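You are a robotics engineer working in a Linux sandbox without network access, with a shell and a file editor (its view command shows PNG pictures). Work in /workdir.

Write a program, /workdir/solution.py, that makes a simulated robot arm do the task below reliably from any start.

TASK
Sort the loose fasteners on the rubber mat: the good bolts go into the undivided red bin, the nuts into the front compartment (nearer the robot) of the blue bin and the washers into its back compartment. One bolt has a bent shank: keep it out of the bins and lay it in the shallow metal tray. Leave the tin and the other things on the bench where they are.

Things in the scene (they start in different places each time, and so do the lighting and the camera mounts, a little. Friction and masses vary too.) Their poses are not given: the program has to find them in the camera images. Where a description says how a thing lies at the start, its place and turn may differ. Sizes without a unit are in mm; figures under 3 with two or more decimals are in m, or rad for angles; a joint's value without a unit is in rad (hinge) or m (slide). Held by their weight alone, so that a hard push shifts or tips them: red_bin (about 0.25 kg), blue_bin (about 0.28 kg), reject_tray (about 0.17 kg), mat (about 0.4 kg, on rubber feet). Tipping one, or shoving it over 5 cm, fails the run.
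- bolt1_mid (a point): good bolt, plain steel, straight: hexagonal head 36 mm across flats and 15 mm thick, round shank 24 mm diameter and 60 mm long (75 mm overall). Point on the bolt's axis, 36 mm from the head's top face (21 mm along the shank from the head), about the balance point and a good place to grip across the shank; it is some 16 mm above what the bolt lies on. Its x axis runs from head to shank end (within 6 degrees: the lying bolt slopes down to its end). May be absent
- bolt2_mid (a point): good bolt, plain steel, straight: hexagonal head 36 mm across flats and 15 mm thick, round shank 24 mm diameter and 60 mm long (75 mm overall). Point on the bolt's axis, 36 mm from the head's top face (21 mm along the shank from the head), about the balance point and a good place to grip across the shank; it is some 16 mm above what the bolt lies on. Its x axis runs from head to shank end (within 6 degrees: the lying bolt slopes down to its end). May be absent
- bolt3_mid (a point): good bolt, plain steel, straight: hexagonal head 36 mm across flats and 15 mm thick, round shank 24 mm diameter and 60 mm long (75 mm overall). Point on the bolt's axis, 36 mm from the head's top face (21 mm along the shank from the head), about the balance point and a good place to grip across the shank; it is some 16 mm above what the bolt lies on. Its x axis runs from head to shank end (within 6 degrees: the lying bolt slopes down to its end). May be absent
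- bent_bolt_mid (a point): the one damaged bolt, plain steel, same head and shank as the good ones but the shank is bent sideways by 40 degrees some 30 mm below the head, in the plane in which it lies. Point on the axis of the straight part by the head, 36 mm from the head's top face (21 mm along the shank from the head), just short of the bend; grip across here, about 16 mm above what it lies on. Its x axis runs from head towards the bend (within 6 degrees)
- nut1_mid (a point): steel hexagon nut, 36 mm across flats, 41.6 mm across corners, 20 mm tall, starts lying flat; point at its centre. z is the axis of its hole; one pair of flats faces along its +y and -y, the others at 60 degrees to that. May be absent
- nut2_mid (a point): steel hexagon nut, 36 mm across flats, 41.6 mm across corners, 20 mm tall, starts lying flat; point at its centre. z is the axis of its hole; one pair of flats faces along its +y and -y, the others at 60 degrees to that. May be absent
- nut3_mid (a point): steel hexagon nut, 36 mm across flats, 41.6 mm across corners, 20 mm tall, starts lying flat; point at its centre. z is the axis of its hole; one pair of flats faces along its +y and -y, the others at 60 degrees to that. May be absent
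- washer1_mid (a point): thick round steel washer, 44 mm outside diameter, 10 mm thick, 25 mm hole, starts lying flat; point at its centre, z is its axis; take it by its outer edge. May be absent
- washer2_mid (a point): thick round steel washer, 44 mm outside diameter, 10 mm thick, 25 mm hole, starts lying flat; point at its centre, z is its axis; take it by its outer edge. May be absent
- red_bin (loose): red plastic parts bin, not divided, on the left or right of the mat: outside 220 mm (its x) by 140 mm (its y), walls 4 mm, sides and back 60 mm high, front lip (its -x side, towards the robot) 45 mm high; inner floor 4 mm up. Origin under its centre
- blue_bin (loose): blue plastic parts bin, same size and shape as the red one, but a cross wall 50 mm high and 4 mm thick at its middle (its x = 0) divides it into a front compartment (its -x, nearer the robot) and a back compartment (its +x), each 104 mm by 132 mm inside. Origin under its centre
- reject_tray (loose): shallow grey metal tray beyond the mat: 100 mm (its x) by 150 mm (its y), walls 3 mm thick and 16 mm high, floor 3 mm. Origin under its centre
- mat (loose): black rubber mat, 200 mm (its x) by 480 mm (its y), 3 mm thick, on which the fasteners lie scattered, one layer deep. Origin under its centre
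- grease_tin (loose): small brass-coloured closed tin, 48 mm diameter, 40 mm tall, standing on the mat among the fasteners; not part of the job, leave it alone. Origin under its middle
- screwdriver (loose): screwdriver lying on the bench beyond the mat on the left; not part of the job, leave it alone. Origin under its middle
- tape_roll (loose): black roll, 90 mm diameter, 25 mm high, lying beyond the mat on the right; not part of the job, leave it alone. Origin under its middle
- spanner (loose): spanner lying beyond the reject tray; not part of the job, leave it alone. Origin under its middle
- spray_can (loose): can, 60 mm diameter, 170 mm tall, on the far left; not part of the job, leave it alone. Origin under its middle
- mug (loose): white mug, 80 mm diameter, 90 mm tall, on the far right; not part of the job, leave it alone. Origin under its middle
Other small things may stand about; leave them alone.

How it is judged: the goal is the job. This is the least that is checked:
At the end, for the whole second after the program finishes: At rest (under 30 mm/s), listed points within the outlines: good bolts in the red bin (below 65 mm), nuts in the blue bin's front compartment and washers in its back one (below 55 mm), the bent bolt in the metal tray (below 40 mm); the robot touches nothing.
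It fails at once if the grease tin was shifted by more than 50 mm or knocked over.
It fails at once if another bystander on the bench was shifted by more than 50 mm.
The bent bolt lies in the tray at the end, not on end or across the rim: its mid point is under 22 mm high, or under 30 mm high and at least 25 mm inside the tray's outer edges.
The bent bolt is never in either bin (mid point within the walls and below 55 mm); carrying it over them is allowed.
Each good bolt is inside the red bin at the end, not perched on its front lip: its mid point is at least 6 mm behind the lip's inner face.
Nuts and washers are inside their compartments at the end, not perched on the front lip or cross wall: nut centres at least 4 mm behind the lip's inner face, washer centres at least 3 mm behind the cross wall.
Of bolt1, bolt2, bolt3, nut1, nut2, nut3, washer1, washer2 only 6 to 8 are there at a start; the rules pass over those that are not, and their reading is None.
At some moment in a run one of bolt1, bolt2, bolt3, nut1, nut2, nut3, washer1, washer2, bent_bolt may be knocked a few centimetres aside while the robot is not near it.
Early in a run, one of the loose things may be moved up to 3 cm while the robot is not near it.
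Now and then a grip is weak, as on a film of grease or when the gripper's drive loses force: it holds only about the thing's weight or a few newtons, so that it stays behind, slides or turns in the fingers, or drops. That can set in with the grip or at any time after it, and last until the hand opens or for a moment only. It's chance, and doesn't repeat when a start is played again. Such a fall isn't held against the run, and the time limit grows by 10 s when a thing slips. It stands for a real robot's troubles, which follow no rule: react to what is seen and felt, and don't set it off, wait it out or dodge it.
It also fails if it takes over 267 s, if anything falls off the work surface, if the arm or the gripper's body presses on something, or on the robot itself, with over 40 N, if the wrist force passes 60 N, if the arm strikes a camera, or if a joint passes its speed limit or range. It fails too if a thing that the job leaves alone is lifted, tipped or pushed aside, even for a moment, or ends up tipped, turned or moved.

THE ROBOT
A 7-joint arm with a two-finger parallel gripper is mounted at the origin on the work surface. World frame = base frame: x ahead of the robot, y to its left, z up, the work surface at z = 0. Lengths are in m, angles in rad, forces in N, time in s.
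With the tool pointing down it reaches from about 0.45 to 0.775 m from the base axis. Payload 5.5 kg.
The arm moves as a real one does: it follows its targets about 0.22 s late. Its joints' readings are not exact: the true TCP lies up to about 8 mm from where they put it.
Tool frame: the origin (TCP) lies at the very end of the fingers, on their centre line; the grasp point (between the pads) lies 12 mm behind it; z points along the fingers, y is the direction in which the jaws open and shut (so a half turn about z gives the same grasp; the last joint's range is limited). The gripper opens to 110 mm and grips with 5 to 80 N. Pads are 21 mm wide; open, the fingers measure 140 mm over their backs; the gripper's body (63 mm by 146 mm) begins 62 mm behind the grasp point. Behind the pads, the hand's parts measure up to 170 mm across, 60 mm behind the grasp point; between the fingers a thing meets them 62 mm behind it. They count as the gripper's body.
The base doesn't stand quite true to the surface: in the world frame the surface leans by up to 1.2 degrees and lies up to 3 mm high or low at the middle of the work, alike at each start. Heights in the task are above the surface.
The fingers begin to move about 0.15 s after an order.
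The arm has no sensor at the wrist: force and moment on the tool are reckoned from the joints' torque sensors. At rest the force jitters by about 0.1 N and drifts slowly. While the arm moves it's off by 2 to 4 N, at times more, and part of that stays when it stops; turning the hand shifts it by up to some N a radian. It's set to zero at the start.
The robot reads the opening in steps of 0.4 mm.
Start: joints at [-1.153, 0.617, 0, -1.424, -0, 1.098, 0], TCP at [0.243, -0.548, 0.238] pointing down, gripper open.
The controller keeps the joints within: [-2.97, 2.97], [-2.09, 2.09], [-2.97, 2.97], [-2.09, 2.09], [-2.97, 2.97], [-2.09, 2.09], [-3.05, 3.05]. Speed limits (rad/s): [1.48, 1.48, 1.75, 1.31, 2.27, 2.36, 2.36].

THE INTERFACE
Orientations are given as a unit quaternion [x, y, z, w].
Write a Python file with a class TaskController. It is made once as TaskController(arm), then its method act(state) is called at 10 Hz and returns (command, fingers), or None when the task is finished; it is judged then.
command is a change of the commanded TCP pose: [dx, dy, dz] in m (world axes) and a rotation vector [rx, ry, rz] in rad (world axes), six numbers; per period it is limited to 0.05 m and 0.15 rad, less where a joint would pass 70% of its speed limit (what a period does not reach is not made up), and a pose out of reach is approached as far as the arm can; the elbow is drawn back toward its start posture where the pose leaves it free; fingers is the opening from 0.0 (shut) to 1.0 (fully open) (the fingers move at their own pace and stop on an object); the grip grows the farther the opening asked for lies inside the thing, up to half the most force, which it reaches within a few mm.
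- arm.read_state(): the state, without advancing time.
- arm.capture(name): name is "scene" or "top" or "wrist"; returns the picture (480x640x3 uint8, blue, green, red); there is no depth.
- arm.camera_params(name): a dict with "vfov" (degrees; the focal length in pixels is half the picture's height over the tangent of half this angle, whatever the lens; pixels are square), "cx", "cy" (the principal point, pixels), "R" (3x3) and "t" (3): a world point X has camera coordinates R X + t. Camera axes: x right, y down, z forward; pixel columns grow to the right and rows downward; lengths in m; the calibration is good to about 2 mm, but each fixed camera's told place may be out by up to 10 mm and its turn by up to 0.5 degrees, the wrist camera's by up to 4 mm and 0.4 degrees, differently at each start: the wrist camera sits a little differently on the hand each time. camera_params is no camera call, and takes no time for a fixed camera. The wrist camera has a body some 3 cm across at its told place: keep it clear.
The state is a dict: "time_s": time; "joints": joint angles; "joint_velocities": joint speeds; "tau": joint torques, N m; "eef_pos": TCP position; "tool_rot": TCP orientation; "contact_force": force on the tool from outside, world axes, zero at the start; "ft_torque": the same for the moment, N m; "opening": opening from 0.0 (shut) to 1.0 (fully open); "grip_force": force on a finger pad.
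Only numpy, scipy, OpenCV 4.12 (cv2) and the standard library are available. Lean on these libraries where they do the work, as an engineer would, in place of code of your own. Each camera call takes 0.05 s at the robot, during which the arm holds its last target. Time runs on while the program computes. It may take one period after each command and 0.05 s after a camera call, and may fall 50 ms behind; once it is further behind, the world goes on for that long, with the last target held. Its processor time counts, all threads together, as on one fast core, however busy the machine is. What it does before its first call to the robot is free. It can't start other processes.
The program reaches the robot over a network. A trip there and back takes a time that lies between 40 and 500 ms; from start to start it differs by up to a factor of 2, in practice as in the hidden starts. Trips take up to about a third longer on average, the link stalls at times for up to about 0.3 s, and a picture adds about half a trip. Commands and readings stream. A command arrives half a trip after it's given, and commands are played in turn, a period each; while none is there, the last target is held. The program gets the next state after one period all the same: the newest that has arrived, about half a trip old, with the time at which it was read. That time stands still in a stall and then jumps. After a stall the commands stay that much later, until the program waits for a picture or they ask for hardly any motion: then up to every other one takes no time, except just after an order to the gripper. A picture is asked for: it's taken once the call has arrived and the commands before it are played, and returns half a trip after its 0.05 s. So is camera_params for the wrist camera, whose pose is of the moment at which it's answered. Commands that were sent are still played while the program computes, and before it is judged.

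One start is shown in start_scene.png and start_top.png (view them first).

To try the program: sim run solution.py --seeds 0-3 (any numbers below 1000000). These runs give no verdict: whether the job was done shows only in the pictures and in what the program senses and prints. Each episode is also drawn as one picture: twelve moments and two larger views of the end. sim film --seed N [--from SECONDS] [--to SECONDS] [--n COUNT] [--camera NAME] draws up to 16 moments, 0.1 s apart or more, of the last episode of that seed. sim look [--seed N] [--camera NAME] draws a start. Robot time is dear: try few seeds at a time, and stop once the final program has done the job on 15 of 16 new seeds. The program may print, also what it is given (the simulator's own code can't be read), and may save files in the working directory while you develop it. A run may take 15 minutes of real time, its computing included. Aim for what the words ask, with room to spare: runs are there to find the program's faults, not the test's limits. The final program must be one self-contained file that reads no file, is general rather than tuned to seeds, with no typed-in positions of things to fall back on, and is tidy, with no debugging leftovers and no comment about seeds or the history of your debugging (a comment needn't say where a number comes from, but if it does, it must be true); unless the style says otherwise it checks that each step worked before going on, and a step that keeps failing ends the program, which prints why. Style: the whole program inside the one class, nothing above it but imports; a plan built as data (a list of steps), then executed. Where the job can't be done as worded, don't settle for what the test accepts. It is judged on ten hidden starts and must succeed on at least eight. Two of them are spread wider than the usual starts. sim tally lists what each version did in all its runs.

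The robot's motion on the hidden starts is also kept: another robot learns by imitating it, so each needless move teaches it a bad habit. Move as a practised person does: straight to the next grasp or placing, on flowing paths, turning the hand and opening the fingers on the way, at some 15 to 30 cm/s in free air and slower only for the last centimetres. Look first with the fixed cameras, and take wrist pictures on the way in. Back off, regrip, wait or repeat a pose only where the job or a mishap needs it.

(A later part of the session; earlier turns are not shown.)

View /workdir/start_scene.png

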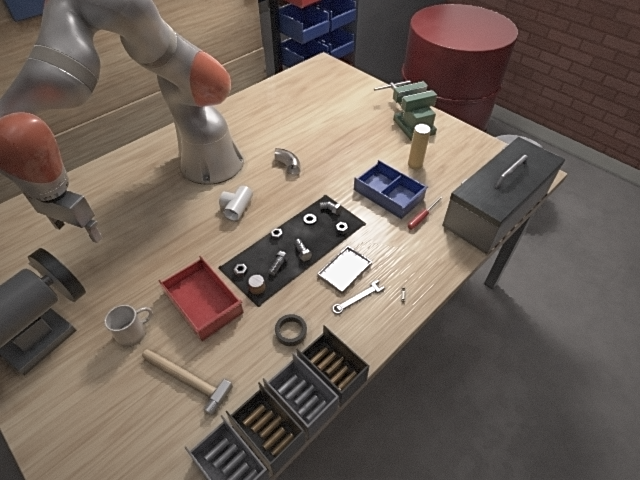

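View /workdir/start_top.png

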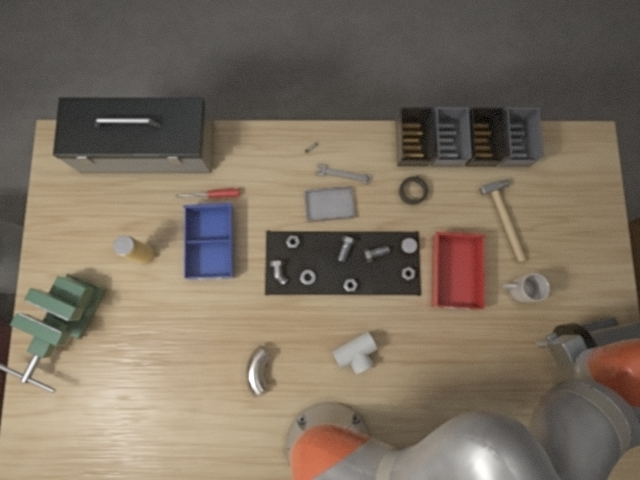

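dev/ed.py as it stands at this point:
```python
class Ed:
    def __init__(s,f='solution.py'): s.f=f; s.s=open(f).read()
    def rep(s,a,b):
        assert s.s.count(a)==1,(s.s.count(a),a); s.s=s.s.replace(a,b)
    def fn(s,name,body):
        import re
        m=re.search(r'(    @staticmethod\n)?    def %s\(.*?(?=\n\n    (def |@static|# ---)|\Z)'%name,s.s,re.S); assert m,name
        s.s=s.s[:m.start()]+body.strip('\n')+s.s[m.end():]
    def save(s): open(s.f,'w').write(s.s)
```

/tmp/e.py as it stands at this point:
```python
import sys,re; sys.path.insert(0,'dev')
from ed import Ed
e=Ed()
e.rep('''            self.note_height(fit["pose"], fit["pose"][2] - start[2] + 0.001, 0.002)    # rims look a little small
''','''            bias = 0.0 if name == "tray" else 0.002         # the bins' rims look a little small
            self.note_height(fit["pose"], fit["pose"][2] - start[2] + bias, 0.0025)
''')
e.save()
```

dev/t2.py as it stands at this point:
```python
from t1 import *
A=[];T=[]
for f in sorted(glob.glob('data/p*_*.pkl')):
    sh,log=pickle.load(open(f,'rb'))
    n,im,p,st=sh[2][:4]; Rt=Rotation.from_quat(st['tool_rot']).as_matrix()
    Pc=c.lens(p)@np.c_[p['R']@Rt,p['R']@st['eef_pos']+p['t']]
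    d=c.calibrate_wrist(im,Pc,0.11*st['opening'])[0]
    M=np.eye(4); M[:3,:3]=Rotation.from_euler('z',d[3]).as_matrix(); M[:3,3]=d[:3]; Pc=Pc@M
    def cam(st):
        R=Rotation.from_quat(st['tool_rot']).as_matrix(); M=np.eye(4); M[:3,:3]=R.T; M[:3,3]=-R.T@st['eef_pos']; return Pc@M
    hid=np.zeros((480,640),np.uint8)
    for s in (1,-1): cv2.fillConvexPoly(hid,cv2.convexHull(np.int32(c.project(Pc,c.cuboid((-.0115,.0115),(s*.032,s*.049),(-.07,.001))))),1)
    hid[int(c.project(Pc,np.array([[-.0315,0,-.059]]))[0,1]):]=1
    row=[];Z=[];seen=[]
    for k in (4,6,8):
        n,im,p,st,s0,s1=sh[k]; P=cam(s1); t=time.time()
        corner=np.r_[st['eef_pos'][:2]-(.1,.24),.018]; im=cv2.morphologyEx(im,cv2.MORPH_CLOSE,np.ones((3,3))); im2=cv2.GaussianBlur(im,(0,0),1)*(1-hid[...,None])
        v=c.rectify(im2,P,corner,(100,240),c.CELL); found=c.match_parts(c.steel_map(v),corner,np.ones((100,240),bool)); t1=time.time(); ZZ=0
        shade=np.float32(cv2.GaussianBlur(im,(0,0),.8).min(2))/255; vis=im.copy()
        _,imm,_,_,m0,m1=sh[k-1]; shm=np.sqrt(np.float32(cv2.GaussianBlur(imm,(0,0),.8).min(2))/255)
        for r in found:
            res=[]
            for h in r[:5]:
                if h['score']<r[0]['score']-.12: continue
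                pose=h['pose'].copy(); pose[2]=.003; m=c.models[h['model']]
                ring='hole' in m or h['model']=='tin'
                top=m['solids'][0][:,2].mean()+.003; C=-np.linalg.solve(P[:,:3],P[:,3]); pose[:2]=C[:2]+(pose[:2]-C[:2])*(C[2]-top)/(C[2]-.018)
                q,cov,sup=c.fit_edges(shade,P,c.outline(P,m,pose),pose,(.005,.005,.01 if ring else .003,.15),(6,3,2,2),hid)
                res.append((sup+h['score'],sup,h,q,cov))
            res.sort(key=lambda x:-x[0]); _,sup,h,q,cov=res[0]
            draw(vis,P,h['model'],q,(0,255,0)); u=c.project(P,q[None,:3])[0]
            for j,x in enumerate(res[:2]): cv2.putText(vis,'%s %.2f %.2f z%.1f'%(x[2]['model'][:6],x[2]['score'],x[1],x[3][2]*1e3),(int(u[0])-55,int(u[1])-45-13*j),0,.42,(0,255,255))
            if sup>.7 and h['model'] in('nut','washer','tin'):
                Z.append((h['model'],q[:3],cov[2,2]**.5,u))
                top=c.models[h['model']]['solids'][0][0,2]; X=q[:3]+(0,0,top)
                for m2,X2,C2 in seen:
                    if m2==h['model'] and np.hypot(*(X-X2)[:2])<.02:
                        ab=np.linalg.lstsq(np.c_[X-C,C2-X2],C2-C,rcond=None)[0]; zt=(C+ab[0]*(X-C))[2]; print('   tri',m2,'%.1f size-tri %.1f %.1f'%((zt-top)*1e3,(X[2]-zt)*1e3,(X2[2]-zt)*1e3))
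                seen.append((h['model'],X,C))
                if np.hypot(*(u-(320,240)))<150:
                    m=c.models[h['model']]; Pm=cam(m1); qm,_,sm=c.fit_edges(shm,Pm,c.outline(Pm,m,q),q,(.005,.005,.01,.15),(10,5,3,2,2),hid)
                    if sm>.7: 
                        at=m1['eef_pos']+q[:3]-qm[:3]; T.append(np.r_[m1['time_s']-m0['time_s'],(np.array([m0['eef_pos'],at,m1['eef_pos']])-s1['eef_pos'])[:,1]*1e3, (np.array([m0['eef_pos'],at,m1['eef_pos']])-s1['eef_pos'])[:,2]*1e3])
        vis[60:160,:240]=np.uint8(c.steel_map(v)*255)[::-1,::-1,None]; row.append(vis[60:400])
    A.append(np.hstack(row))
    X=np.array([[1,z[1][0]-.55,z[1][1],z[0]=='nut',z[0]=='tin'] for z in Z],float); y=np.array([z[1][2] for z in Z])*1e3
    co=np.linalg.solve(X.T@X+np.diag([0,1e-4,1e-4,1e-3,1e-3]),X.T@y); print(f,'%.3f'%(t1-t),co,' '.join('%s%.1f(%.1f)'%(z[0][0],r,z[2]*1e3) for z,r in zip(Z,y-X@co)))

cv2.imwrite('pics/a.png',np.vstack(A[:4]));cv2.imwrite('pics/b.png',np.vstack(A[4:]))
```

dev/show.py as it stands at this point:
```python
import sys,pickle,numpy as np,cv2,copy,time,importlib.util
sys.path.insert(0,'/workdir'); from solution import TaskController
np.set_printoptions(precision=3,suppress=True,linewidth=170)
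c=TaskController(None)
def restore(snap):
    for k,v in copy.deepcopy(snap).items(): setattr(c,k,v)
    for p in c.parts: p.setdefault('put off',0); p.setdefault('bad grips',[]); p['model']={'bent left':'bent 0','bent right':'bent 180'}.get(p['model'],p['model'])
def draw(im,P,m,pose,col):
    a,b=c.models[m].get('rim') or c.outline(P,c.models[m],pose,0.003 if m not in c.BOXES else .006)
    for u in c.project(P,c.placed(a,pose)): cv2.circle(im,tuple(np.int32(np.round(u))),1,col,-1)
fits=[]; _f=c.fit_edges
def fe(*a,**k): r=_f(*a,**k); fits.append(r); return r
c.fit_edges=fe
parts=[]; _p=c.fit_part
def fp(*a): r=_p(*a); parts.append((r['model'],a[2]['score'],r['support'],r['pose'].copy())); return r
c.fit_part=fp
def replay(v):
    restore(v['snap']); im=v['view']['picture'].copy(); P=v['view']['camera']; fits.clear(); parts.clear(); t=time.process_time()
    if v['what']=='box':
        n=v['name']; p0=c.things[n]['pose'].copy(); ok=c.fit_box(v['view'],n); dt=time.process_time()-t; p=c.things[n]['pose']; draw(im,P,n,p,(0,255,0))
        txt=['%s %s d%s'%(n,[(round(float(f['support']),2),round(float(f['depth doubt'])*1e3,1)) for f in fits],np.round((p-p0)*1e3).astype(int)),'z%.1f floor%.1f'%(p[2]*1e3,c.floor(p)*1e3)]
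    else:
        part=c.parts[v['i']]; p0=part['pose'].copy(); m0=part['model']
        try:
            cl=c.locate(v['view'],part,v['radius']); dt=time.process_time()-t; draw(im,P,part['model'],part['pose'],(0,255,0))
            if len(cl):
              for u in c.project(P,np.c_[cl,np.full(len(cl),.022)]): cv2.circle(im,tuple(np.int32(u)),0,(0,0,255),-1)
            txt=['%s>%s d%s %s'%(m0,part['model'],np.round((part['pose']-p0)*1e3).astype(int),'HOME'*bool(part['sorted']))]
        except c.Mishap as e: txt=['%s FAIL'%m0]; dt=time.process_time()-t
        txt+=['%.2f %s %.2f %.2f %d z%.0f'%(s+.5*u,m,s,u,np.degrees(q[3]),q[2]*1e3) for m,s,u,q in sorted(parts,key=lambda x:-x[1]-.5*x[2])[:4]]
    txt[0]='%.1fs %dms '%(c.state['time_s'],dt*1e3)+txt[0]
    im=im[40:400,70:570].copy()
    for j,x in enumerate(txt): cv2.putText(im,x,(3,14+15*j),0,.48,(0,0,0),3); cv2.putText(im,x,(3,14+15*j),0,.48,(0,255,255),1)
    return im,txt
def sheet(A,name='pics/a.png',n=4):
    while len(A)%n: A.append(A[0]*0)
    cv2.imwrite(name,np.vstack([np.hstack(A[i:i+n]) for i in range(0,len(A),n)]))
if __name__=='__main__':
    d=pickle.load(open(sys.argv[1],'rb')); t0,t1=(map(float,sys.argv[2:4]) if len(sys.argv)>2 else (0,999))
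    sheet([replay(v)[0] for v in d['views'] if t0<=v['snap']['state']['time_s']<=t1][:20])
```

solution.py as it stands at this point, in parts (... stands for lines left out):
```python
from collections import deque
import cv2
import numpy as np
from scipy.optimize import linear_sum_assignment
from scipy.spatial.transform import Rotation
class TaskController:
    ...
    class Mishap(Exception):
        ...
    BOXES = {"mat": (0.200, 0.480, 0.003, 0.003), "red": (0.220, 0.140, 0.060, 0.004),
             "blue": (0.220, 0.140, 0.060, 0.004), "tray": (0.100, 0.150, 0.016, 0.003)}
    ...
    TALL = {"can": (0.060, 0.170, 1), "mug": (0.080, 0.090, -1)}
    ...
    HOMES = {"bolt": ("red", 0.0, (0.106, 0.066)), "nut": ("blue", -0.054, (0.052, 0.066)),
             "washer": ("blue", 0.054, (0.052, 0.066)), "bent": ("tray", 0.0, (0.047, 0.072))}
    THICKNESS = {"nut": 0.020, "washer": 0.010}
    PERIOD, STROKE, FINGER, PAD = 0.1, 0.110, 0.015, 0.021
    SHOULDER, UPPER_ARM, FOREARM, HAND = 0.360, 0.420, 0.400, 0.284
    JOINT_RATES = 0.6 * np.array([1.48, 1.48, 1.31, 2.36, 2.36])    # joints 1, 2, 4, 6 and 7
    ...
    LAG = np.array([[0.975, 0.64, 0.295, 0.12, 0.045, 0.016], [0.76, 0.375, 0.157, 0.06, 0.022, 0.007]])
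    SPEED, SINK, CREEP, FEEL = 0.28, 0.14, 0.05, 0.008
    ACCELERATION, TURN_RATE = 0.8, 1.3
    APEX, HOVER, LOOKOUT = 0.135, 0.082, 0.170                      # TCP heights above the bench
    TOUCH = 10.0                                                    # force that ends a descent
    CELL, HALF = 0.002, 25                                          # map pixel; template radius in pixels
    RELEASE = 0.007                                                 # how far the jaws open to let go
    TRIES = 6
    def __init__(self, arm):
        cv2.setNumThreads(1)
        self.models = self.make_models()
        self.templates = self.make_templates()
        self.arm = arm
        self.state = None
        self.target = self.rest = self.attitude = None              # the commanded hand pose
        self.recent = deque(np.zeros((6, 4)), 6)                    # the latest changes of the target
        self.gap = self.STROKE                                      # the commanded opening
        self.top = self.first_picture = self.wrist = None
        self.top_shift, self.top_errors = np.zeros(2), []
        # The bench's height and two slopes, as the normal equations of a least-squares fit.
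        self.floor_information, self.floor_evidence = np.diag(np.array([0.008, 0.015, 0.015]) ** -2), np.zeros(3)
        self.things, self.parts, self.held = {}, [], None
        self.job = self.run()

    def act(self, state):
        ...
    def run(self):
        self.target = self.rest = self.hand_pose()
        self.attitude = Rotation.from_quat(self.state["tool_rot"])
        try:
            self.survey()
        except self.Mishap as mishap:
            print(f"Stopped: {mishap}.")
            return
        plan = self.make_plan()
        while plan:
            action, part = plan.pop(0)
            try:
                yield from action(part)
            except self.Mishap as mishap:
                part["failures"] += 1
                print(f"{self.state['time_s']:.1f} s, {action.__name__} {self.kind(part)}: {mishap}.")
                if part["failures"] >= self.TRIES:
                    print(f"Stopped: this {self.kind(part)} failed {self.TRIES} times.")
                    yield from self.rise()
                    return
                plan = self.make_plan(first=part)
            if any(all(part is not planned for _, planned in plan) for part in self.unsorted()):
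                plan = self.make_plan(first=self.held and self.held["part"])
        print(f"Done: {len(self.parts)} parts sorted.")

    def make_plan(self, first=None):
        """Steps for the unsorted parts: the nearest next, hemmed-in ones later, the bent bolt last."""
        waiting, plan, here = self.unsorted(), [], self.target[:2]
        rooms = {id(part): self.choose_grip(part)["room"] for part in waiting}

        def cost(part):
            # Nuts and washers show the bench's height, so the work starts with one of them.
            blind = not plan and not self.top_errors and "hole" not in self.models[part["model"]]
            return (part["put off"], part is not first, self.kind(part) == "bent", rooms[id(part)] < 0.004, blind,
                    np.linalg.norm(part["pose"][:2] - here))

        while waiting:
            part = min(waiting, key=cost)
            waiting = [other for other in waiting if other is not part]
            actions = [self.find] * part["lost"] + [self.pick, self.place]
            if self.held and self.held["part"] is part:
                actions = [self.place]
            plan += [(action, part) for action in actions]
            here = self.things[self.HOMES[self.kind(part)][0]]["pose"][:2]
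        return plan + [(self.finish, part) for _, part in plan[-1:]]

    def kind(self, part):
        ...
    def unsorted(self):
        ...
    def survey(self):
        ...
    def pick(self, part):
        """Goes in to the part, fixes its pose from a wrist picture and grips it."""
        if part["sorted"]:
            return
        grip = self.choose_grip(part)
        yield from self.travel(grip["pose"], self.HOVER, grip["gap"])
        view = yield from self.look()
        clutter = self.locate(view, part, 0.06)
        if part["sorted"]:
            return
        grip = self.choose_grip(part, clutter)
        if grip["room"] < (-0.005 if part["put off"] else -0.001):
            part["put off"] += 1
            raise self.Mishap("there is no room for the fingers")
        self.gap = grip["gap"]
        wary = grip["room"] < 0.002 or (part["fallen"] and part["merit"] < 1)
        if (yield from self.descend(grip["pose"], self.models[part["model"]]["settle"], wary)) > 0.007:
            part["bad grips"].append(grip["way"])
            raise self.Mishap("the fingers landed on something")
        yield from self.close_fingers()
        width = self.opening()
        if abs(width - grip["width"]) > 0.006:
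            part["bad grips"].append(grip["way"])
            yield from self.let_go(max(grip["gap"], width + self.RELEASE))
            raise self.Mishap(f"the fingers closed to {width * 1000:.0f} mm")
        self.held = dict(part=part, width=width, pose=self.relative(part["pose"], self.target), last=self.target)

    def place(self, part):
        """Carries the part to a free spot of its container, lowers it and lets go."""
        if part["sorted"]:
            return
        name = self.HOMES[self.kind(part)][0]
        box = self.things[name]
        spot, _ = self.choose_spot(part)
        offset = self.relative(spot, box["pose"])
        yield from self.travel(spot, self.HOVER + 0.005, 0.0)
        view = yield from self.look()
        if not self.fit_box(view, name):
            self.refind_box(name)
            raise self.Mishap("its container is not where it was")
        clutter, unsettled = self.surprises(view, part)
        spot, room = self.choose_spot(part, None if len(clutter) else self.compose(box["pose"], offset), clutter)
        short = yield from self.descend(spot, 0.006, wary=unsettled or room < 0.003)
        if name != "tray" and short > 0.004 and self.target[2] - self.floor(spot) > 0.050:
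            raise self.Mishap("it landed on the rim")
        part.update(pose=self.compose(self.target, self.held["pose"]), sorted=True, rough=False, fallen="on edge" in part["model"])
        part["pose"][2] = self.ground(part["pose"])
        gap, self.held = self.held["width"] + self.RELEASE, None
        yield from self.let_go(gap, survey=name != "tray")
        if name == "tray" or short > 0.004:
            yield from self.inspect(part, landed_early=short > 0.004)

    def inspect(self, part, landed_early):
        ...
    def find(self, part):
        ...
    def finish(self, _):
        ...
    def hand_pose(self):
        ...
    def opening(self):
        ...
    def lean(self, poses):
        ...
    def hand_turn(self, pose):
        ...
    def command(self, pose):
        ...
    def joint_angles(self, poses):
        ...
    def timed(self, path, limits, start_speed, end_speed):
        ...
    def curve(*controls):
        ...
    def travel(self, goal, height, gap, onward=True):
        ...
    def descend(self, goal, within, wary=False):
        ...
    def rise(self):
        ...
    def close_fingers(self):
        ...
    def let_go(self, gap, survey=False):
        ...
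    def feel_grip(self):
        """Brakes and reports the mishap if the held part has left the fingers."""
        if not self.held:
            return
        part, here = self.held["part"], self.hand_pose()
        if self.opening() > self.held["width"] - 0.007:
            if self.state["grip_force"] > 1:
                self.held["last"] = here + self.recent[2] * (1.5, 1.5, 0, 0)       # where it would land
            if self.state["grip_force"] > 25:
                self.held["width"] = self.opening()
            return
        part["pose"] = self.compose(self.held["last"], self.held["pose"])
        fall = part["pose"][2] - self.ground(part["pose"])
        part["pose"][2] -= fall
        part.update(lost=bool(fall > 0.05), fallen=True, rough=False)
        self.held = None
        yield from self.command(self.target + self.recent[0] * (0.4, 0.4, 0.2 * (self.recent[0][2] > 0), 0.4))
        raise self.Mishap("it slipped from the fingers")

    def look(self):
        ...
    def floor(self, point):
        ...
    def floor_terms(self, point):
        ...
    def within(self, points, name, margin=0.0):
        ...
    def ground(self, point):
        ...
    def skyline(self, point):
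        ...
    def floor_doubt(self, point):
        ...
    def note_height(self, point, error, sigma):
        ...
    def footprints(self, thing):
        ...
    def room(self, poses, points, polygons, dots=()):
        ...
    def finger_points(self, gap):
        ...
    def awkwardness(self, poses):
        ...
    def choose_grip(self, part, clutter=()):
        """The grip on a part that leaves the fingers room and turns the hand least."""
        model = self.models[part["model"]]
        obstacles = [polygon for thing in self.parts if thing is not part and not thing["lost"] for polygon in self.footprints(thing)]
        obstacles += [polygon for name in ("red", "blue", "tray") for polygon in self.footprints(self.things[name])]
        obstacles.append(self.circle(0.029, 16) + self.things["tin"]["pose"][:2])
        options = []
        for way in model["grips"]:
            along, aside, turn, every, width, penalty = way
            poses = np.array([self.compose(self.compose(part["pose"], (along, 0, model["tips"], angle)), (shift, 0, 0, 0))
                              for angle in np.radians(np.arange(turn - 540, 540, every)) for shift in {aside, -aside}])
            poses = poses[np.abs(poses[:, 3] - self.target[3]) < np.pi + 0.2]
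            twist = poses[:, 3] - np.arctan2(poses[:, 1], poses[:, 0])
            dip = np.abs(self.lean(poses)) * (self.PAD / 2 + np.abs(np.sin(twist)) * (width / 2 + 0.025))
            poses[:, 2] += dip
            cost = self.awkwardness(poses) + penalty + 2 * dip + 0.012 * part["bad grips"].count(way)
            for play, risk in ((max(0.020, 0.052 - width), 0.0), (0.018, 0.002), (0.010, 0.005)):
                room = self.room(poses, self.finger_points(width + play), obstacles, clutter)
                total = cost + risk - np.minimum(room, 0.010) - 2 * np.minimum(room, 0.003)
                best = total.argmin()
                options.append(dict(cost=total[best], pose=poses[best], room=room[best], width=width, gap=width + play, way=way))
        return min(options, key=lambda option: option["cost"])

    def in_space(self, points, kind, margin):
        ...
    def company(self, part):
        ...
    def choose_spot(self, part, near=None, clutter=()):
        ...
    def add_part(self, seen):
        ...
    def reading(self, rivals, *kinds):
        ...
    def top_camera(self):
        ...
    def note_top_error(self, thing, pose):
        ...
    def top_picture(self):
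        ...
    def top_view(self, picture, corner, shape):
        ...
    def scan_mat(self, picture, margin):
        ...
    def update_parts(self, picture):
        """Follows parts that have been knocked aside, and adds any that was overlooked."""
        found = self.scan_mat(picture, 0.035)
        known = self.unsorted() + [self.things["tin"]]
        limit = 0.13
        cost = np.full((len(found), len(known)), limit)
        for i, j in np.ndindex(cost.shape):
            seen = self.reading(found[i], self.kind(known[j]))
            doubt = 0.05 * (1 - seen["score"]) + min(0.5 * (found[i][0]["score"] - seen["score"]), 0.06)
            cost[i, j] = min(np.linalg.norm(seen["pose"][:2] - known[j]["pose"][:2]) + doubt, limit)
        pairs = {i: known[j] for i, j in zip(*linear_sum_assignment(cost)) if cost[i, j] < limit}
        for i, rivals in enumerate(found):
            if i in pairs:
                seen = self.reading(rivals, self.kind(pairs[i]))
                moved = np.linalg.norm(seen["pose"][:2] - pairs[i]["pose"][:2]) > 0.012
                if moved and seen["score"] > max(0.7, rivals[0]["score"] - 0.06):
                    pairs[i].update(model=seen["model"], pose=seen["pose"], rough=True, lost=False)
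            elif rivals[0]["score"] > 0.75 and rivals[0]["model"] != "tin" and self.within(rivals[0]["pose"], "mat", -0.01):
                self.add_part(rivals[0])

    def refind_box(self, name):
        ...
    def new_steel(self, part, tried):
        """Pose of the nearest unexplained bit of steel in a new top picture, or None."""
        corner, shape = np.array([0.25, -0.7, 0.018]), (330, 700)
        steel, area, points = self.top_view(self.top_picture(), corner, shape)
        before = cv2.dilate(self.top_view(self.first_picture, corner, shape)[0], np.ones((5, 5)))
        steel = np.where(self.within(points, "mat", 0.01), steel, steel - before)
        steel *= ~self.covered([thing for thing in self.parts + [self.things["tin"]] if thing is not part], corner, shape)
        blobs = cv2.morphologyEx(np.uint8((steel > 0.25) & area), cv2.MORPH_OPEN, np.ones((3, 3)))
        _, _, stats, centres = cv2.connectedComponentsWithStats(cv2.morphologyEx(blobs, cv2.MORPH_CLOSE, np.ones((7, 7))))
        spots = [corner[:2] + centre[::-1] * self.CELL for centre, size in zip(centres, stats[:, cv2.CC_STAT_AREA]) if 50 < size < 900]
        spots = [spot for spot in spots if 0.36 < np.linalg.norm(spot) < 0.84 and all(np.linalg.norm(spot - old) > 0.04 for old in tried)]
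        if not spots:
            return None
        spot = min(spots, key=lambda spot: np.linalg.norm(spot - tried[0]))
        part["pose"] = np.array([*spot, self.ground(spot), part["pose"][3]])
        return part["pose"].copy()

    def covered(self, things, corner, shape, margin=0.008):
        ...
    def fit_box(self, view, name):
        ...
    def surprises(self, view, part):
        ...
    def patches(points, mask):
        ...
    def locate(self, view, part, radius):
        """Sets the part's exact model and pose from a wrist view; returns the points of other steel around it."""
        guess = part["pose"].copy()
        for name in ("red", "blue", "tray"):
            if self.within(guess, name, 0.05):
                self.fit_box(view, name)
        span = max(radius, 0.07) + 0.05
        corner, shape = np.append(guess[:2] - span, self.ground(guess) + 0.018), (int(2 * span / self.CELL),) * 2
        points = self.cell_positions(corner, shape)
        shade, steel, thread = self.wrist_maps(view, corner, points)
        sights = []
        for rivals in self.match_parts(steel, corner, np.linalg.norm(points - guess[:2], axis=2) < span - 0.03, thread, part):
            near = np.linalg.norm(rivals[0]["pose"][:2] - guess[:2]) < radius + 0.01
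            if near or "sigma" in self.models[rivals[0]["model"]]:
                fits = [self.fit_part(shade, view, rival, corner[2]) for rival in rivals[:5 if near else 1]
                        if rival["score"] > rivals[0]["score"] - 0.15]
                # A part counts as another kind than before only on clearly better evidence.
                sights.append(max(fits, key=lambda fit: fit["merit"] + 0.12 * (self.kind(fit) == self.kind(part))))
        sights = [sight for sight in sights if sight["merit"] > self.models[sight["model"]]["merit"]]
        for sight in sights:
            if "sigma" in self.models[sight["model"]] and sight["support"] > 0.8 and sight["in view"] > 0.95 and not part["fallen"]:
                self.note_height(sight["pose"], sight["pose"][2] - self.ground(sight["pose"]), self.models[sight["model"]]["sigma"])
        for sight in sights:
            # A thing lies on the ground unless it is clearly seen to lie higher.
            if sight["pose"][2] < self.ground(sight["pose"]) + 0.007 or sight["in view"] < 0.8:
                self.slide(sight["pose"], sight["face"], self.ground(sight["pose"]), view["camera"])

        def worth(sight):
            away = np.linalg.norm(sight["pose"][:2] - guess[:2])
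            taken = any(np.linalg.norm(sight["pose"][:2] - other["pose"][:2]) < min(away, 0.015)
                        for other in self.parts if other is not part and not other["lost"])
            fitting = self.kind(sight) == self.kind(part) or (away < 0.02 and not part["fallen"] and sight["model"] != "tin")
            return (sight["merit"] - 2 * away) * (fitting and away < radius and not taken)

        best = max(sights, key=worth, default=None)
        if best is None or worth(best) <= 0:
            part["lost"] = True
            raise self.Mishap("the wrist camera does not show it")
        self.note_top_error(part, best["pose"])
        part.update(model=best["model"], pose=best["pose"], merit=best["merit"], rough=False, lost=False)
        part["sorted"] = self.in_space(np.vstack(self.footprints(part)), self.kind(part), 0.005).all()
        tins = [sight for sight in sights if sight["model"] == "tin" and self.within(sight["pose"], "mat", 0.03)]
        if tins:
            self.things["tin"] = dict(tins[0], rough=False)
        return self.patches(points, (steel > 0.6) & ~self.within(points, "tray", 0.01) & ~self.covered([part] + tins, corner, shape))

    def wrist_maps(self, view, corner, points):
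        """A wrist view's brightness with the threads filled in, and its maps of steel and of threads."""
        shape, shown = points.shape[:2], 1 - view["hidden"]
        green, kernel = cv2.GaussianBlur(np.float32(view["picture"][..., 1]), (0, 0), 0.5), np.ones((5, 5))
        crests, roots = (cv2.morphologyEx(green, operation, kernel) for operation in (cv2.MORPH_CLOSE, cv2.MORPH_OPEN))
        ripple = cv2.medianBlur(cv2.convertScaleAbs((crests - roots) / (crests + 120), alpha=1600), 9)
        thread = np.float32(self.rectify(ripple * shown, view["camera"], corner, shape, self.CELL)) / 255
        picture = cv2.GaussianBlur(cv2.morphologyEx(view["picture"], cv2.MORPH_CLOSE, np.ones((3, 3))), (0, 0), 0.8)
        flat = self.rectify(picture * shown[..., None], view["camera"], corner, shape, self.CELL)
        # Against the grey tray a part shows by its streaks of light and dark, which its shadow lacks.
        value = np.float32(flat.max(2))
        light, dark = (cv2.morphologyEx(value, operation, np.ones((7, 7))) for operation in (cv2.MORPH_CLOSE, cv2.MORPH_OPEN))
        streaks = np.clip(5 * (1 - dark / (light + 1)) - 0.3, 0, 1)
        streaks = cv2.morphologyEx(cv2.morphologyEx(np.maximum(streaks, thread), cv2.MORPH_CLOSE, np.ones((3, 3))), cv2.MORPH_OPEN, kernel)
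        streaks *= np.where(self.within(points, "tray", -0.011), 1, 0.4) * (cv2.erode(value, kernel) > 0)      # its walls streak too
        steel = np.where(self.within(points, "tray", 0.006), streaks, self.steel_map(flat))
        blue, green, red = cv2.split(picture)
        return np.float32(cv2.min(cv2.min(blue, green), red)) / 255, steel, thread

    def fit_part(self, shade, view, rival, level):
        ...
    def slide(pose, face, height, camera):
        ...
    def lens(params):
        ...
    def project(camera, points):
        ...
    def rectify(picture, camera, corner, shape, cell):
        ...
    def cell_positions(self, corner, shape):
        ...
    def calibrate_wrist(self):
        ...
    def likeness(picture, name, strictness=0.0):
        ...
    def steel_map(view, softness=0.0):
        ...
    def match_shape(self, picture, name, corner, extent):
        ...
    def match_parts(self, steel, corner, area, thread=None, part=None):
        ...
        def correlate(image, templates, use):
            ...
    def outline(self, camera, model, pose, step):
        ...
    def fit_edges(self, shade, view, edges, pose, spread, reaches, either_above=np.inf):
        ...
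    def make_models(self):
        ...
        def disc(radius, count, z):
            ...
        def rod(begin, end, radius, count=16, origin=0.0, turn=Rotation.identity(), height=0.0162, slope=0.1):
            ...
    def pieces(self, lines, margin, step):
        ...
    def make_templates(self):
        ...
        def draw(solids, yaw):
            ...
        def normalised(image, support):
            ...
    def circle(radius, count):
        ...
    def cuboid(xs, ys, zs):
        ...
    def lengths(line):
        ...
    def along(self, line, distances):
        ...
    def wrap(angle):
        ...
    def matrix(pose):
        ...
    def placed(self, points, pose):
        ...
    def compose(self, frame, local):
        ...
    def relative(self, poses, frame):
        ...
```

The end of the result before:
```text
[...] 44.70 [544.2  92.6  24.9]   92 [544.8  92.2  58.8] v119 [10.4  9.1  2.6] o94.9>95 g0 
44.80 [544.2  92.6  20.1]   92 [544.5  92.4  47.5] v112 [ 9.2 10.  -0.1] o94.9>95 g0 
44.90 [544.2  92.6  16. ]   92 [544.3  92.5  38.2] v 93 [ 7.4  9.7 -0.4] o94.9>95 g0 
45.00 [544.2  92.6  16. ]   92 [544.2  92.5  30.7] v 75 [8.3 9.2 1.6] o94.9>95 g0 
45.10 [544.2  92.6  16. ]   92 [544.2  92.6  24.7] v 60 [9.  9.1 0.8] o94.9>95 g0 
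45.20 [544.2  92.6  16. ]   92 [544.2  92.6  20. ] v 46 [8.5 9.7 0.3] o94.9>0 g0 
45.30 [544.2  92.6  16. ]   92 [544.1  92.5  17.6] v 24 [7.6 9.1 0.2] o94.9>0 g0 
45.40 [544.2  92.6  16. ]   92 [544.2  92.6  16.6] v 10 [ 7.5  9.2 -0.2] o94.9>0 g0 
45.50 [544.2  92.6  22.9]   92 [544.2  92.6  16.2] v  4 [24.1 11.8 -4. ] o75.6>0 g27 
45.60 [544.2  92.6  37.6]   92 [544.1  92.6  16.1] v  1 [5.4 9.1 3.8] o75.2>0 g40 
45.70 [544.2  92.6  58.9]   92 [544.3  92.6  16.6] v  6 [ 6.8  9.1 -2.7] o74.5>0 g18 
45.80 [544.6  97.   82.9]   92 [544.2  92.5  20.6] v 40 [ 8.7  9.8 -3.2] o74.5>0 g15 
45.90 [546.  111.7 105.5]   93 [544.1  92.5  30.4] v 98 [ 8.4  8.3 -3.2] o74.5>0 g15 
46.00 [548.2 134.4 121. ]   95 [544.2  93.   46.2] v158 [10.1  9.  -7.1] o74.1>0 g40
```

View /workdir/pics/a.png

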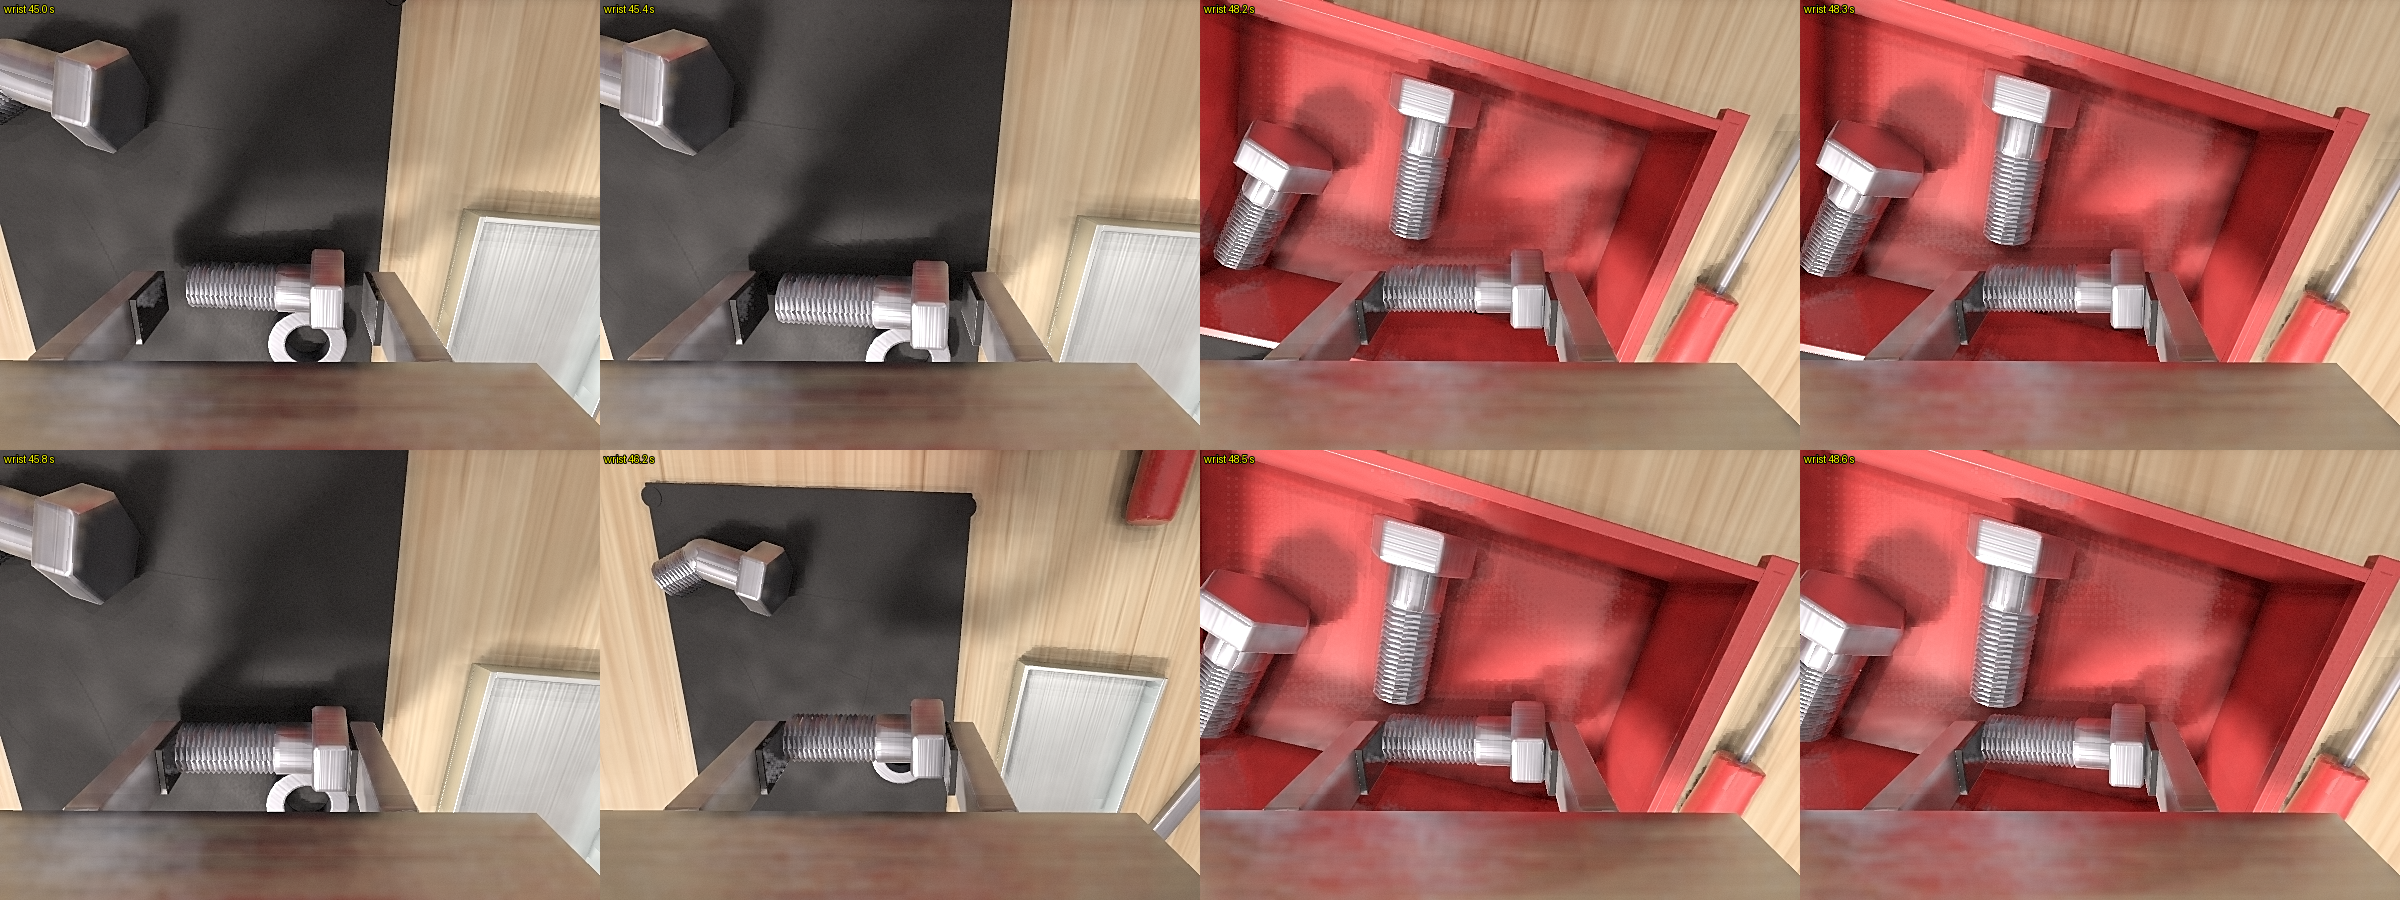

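```bash
cd /workdir && export OPENBLAS_NUM_THREADS=1; cat > /tmp/e.py <<'E'
import sys,re; sys.path.insert(0,'dev')
from ed import Ed
e=Ed()
e.rep('''        self.held = dict(part=part, width=width, pose=self.relative(part["pose"], self.target), last=self.target)
''','''        self.held = dict(part=part, width=width, pose=self.relative(part["pose"], self.target), last=self.target,
                         shaky=grip["makeshift"])
''')
e.rep('gap=width + play, way=way))','gap=width + play, way=way,\n                                    makeshift=penalty > 0.01))')
e.rep('wary=unsettled or room < 0.003)','wary=unsettled or room < 0.003 or self.held["shaky"])')
e.rep('''                self.held["width"] = self.opening()
            return
''','''                self.held["width"] = self.opening()
            elif self.gap == 0:
                self.held["shaky"] = True       # it may have slid down the pads
            return
''')
e.rep('''        rooms = {id(part): self.choose_grip(part)["room"] for part in waiting}
''','''        grips = {id(part): self.choose_grip(part) for part in waiting}
        self.plan_outdated = False
''')
e.rep('''            return (part["put off"], part is not first, self.kind(part) == "bent", rooms[id(part)] < 0.004, blind,
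''','''            hemmed_in = grips[id(part)]["room"] < 0.004 or grips[id(part)]["makeshift"]
            return (part["put off"], hemmed_in, part is not first, self.kind(part) == "bent", blind,
''')
e.rep('''            part = min(waiting, key=cost)
''','''            part = self.held["part"] if self.held and not plan else min(waiting, key=cost)
''')
e.rep('''            if any(all(part is not planned for _, planned in plan) for part in self.unsorted()):
                plan = self.make_plan(first=self.held and self.held["part"])
''','''            if self.plan_outdated:
                plan = self.make_plan()
''')
e.rep('''        self.things, self.parts, self.held = {}, [], None
''','''        self.things, self.parts, self.held = {}, [], None
        self.plan_outdated = False
''')
e.rep('''rough=True, lost=False)
''','''rough=True, lost=False)
                    self.plan_outdated = True
''')
e.rep('''                self.add_part(rivals[0])
''','''                self.add_part(rivals[0])
                self.plan_outdated = True
''')
e.rep('''        sights = [sight for sight in sights if sight["merit"] > self.models[sight["model"]]["merit"]]
''','''        sights = [sight for sight in sights if self.credible(sight)]
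''')
e.rep('''    def wrist_maps(''','''    def credible(self, sight):
        """Whether a sight is to be believed. Parts show faintly in the tray, and the bench has its look-alikes."""
        pose, needed = sight["pose"], self.models[sight["model"]]["merit"]
        if self.within(pose, "tray"):
            return sight["merit"] > needed - 0.12
        if any(self.within(pose, name, 0.02) for name in self.BOXES):
            return sight["merit"] > needed
        there_at_first = self.top_view(self.first_picture, np.append(pose[:2] - 0.1, 0.018), (101, 101))[0][45:56, 45:56]
        return sight["merit"] > max(needed, 0.9) and there_at_first.mean() < 0.1

    def wrist_maps(''')
e.rep('0.36 < np.linalg.norm(spot) < 0.84 and','0.36 < np.linalg.norm(spot) < 0.84 and np.linalg.norm(spot - tried[0]) < 0.3 and')
e.save()
E
python3 /tmp/e.py; sed -n '/def run/,/def kind/p' solution.py; sed -i "s/def restore(snap):/def restore(snap):\n    if not hasattr(c,'fp'): c.first_picture=np.ones((480,640,3),np.uint8)/; s/    d=pickle.load(open(sys.argv\[1\],'rb')); t0/    d=pickle.load(open(sys.argv[1],'rb')); c.fp=1; c.first_picture=d['first']; t0/" dev/show.py; python3 dev/show.py runs/r_52952.pkl 64 71; python3 - <<'E'
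import sys; sys.path.insert(0,'dev')
from show import *
d=pickle.load(open('runs/r_52952.pkl','rb')); restore(d['views'][-1]['snap']); c.first_picture=d['first']
corner, shape = np.array([0.15, -0.7, 0.018]), (380, 700)
cv2.imwrite('pics/b.png',np.hstack([cv2.cvtColor(np.uint8(255*c.top_view(d['first'],corner,shape)[0]),cv2.COLOR_GRAY2BGR),c.rectify(d['first'],c.top_camera(),corner,shape,.002)]))
for v in d['views'][-9:]:
    p=v.get('out',{}).get('pose')
    if p is not None: print(p,c.top_view(c.first_picture, np.append(p[:2] - 0.1, 0.018), (101, 101))[0][45:56, 45:56].mean())
E
```

View /workdir/pics/a.png

View /workdir/pics/b.png

```text
    def run(self):
        self.target = self.rest = self.hand_pose()
        self.attitude = Rotation.from_quat(self.state["tool_rot"])
        try:
            self.survey()
        except self.Mishap as mishap:
            print(f"Stopped: {mishap}.")
            return
        plan = self.make_plan()
        while plan:
            action, part = plan.pop(0)
            try:
                yield from action(part)
            except self.Mishap as mishap:
                part["failures"] += 1
                print(f"{self.state['time_s']:.1f} s, {action.__name__} {self.kind(part)}: {mishap}.")
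                if part["failures"] >= self.TRIES:
                    print(f"Stopped: this {self.kind(part)} failed {self.TRIES} times.")
                    yield from self.rise()
                    return
                plan = self.make_plan(first=part)
            if self.plan_outdated:
                plan = self.make_plan()
        print(f"Done: {len(self.parts)} parts sorted.")

    def make_plan(self, first=None):
        """Steps for the unsorted parts: the nearest next, hemmed-in ones later, the bent bolt last."""
        waiting, plan, here = self.unsorted(), [], self.target[:2]
        grips = {id(part): self.choose_grip(part) for part in waiting}
        self.plan_outdated = False

        def cost(part):
            # Nuts and washers show the bench's height, so the work starts with one of them.
            blind = not plan and not self.top_errors and "hole" not in self.models[part["model"]]
            hemmed_in = grips[id(part)]["room"] < 0.004 or grips[id(part)]["makeshift"]
            return (part["put off"], hemmed_in, part is not first, self.kind(part) == "bent", blind,
                    np.linalg.norm(part["pose"][:2] - here))

        while waiting:
            part = self.held["part"] if self.held and not plan else min(waiting, key=cost)
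            waiting = [other for other in waiting if other is not part]
            actions = [self.find] * part["lost"] + [self.pick, self.place]
            if self.held and self.held["part"] is part:
                actions = [self.place]
            plan += [(action, part) for action in actions]
            here = self.things[self.HOMES[self.kind(part)][0]]["pose"][:2]
        return plan + [(self.finish, part) for _, part in plan[-1:]]

    def kind(self, part):
[ 0.227  0.207  0.009 -0.307] 0.5228719
[ 0.225  0.213  0.009 -0.335] 0.57681257
[ 0.259  0.187  0.009 -0.106] 0.41905275
[0.248 0.192 0.009 0.036] 0.57148814
[ 0.253  0.19   0.009 -0.061] 0.5472762
```

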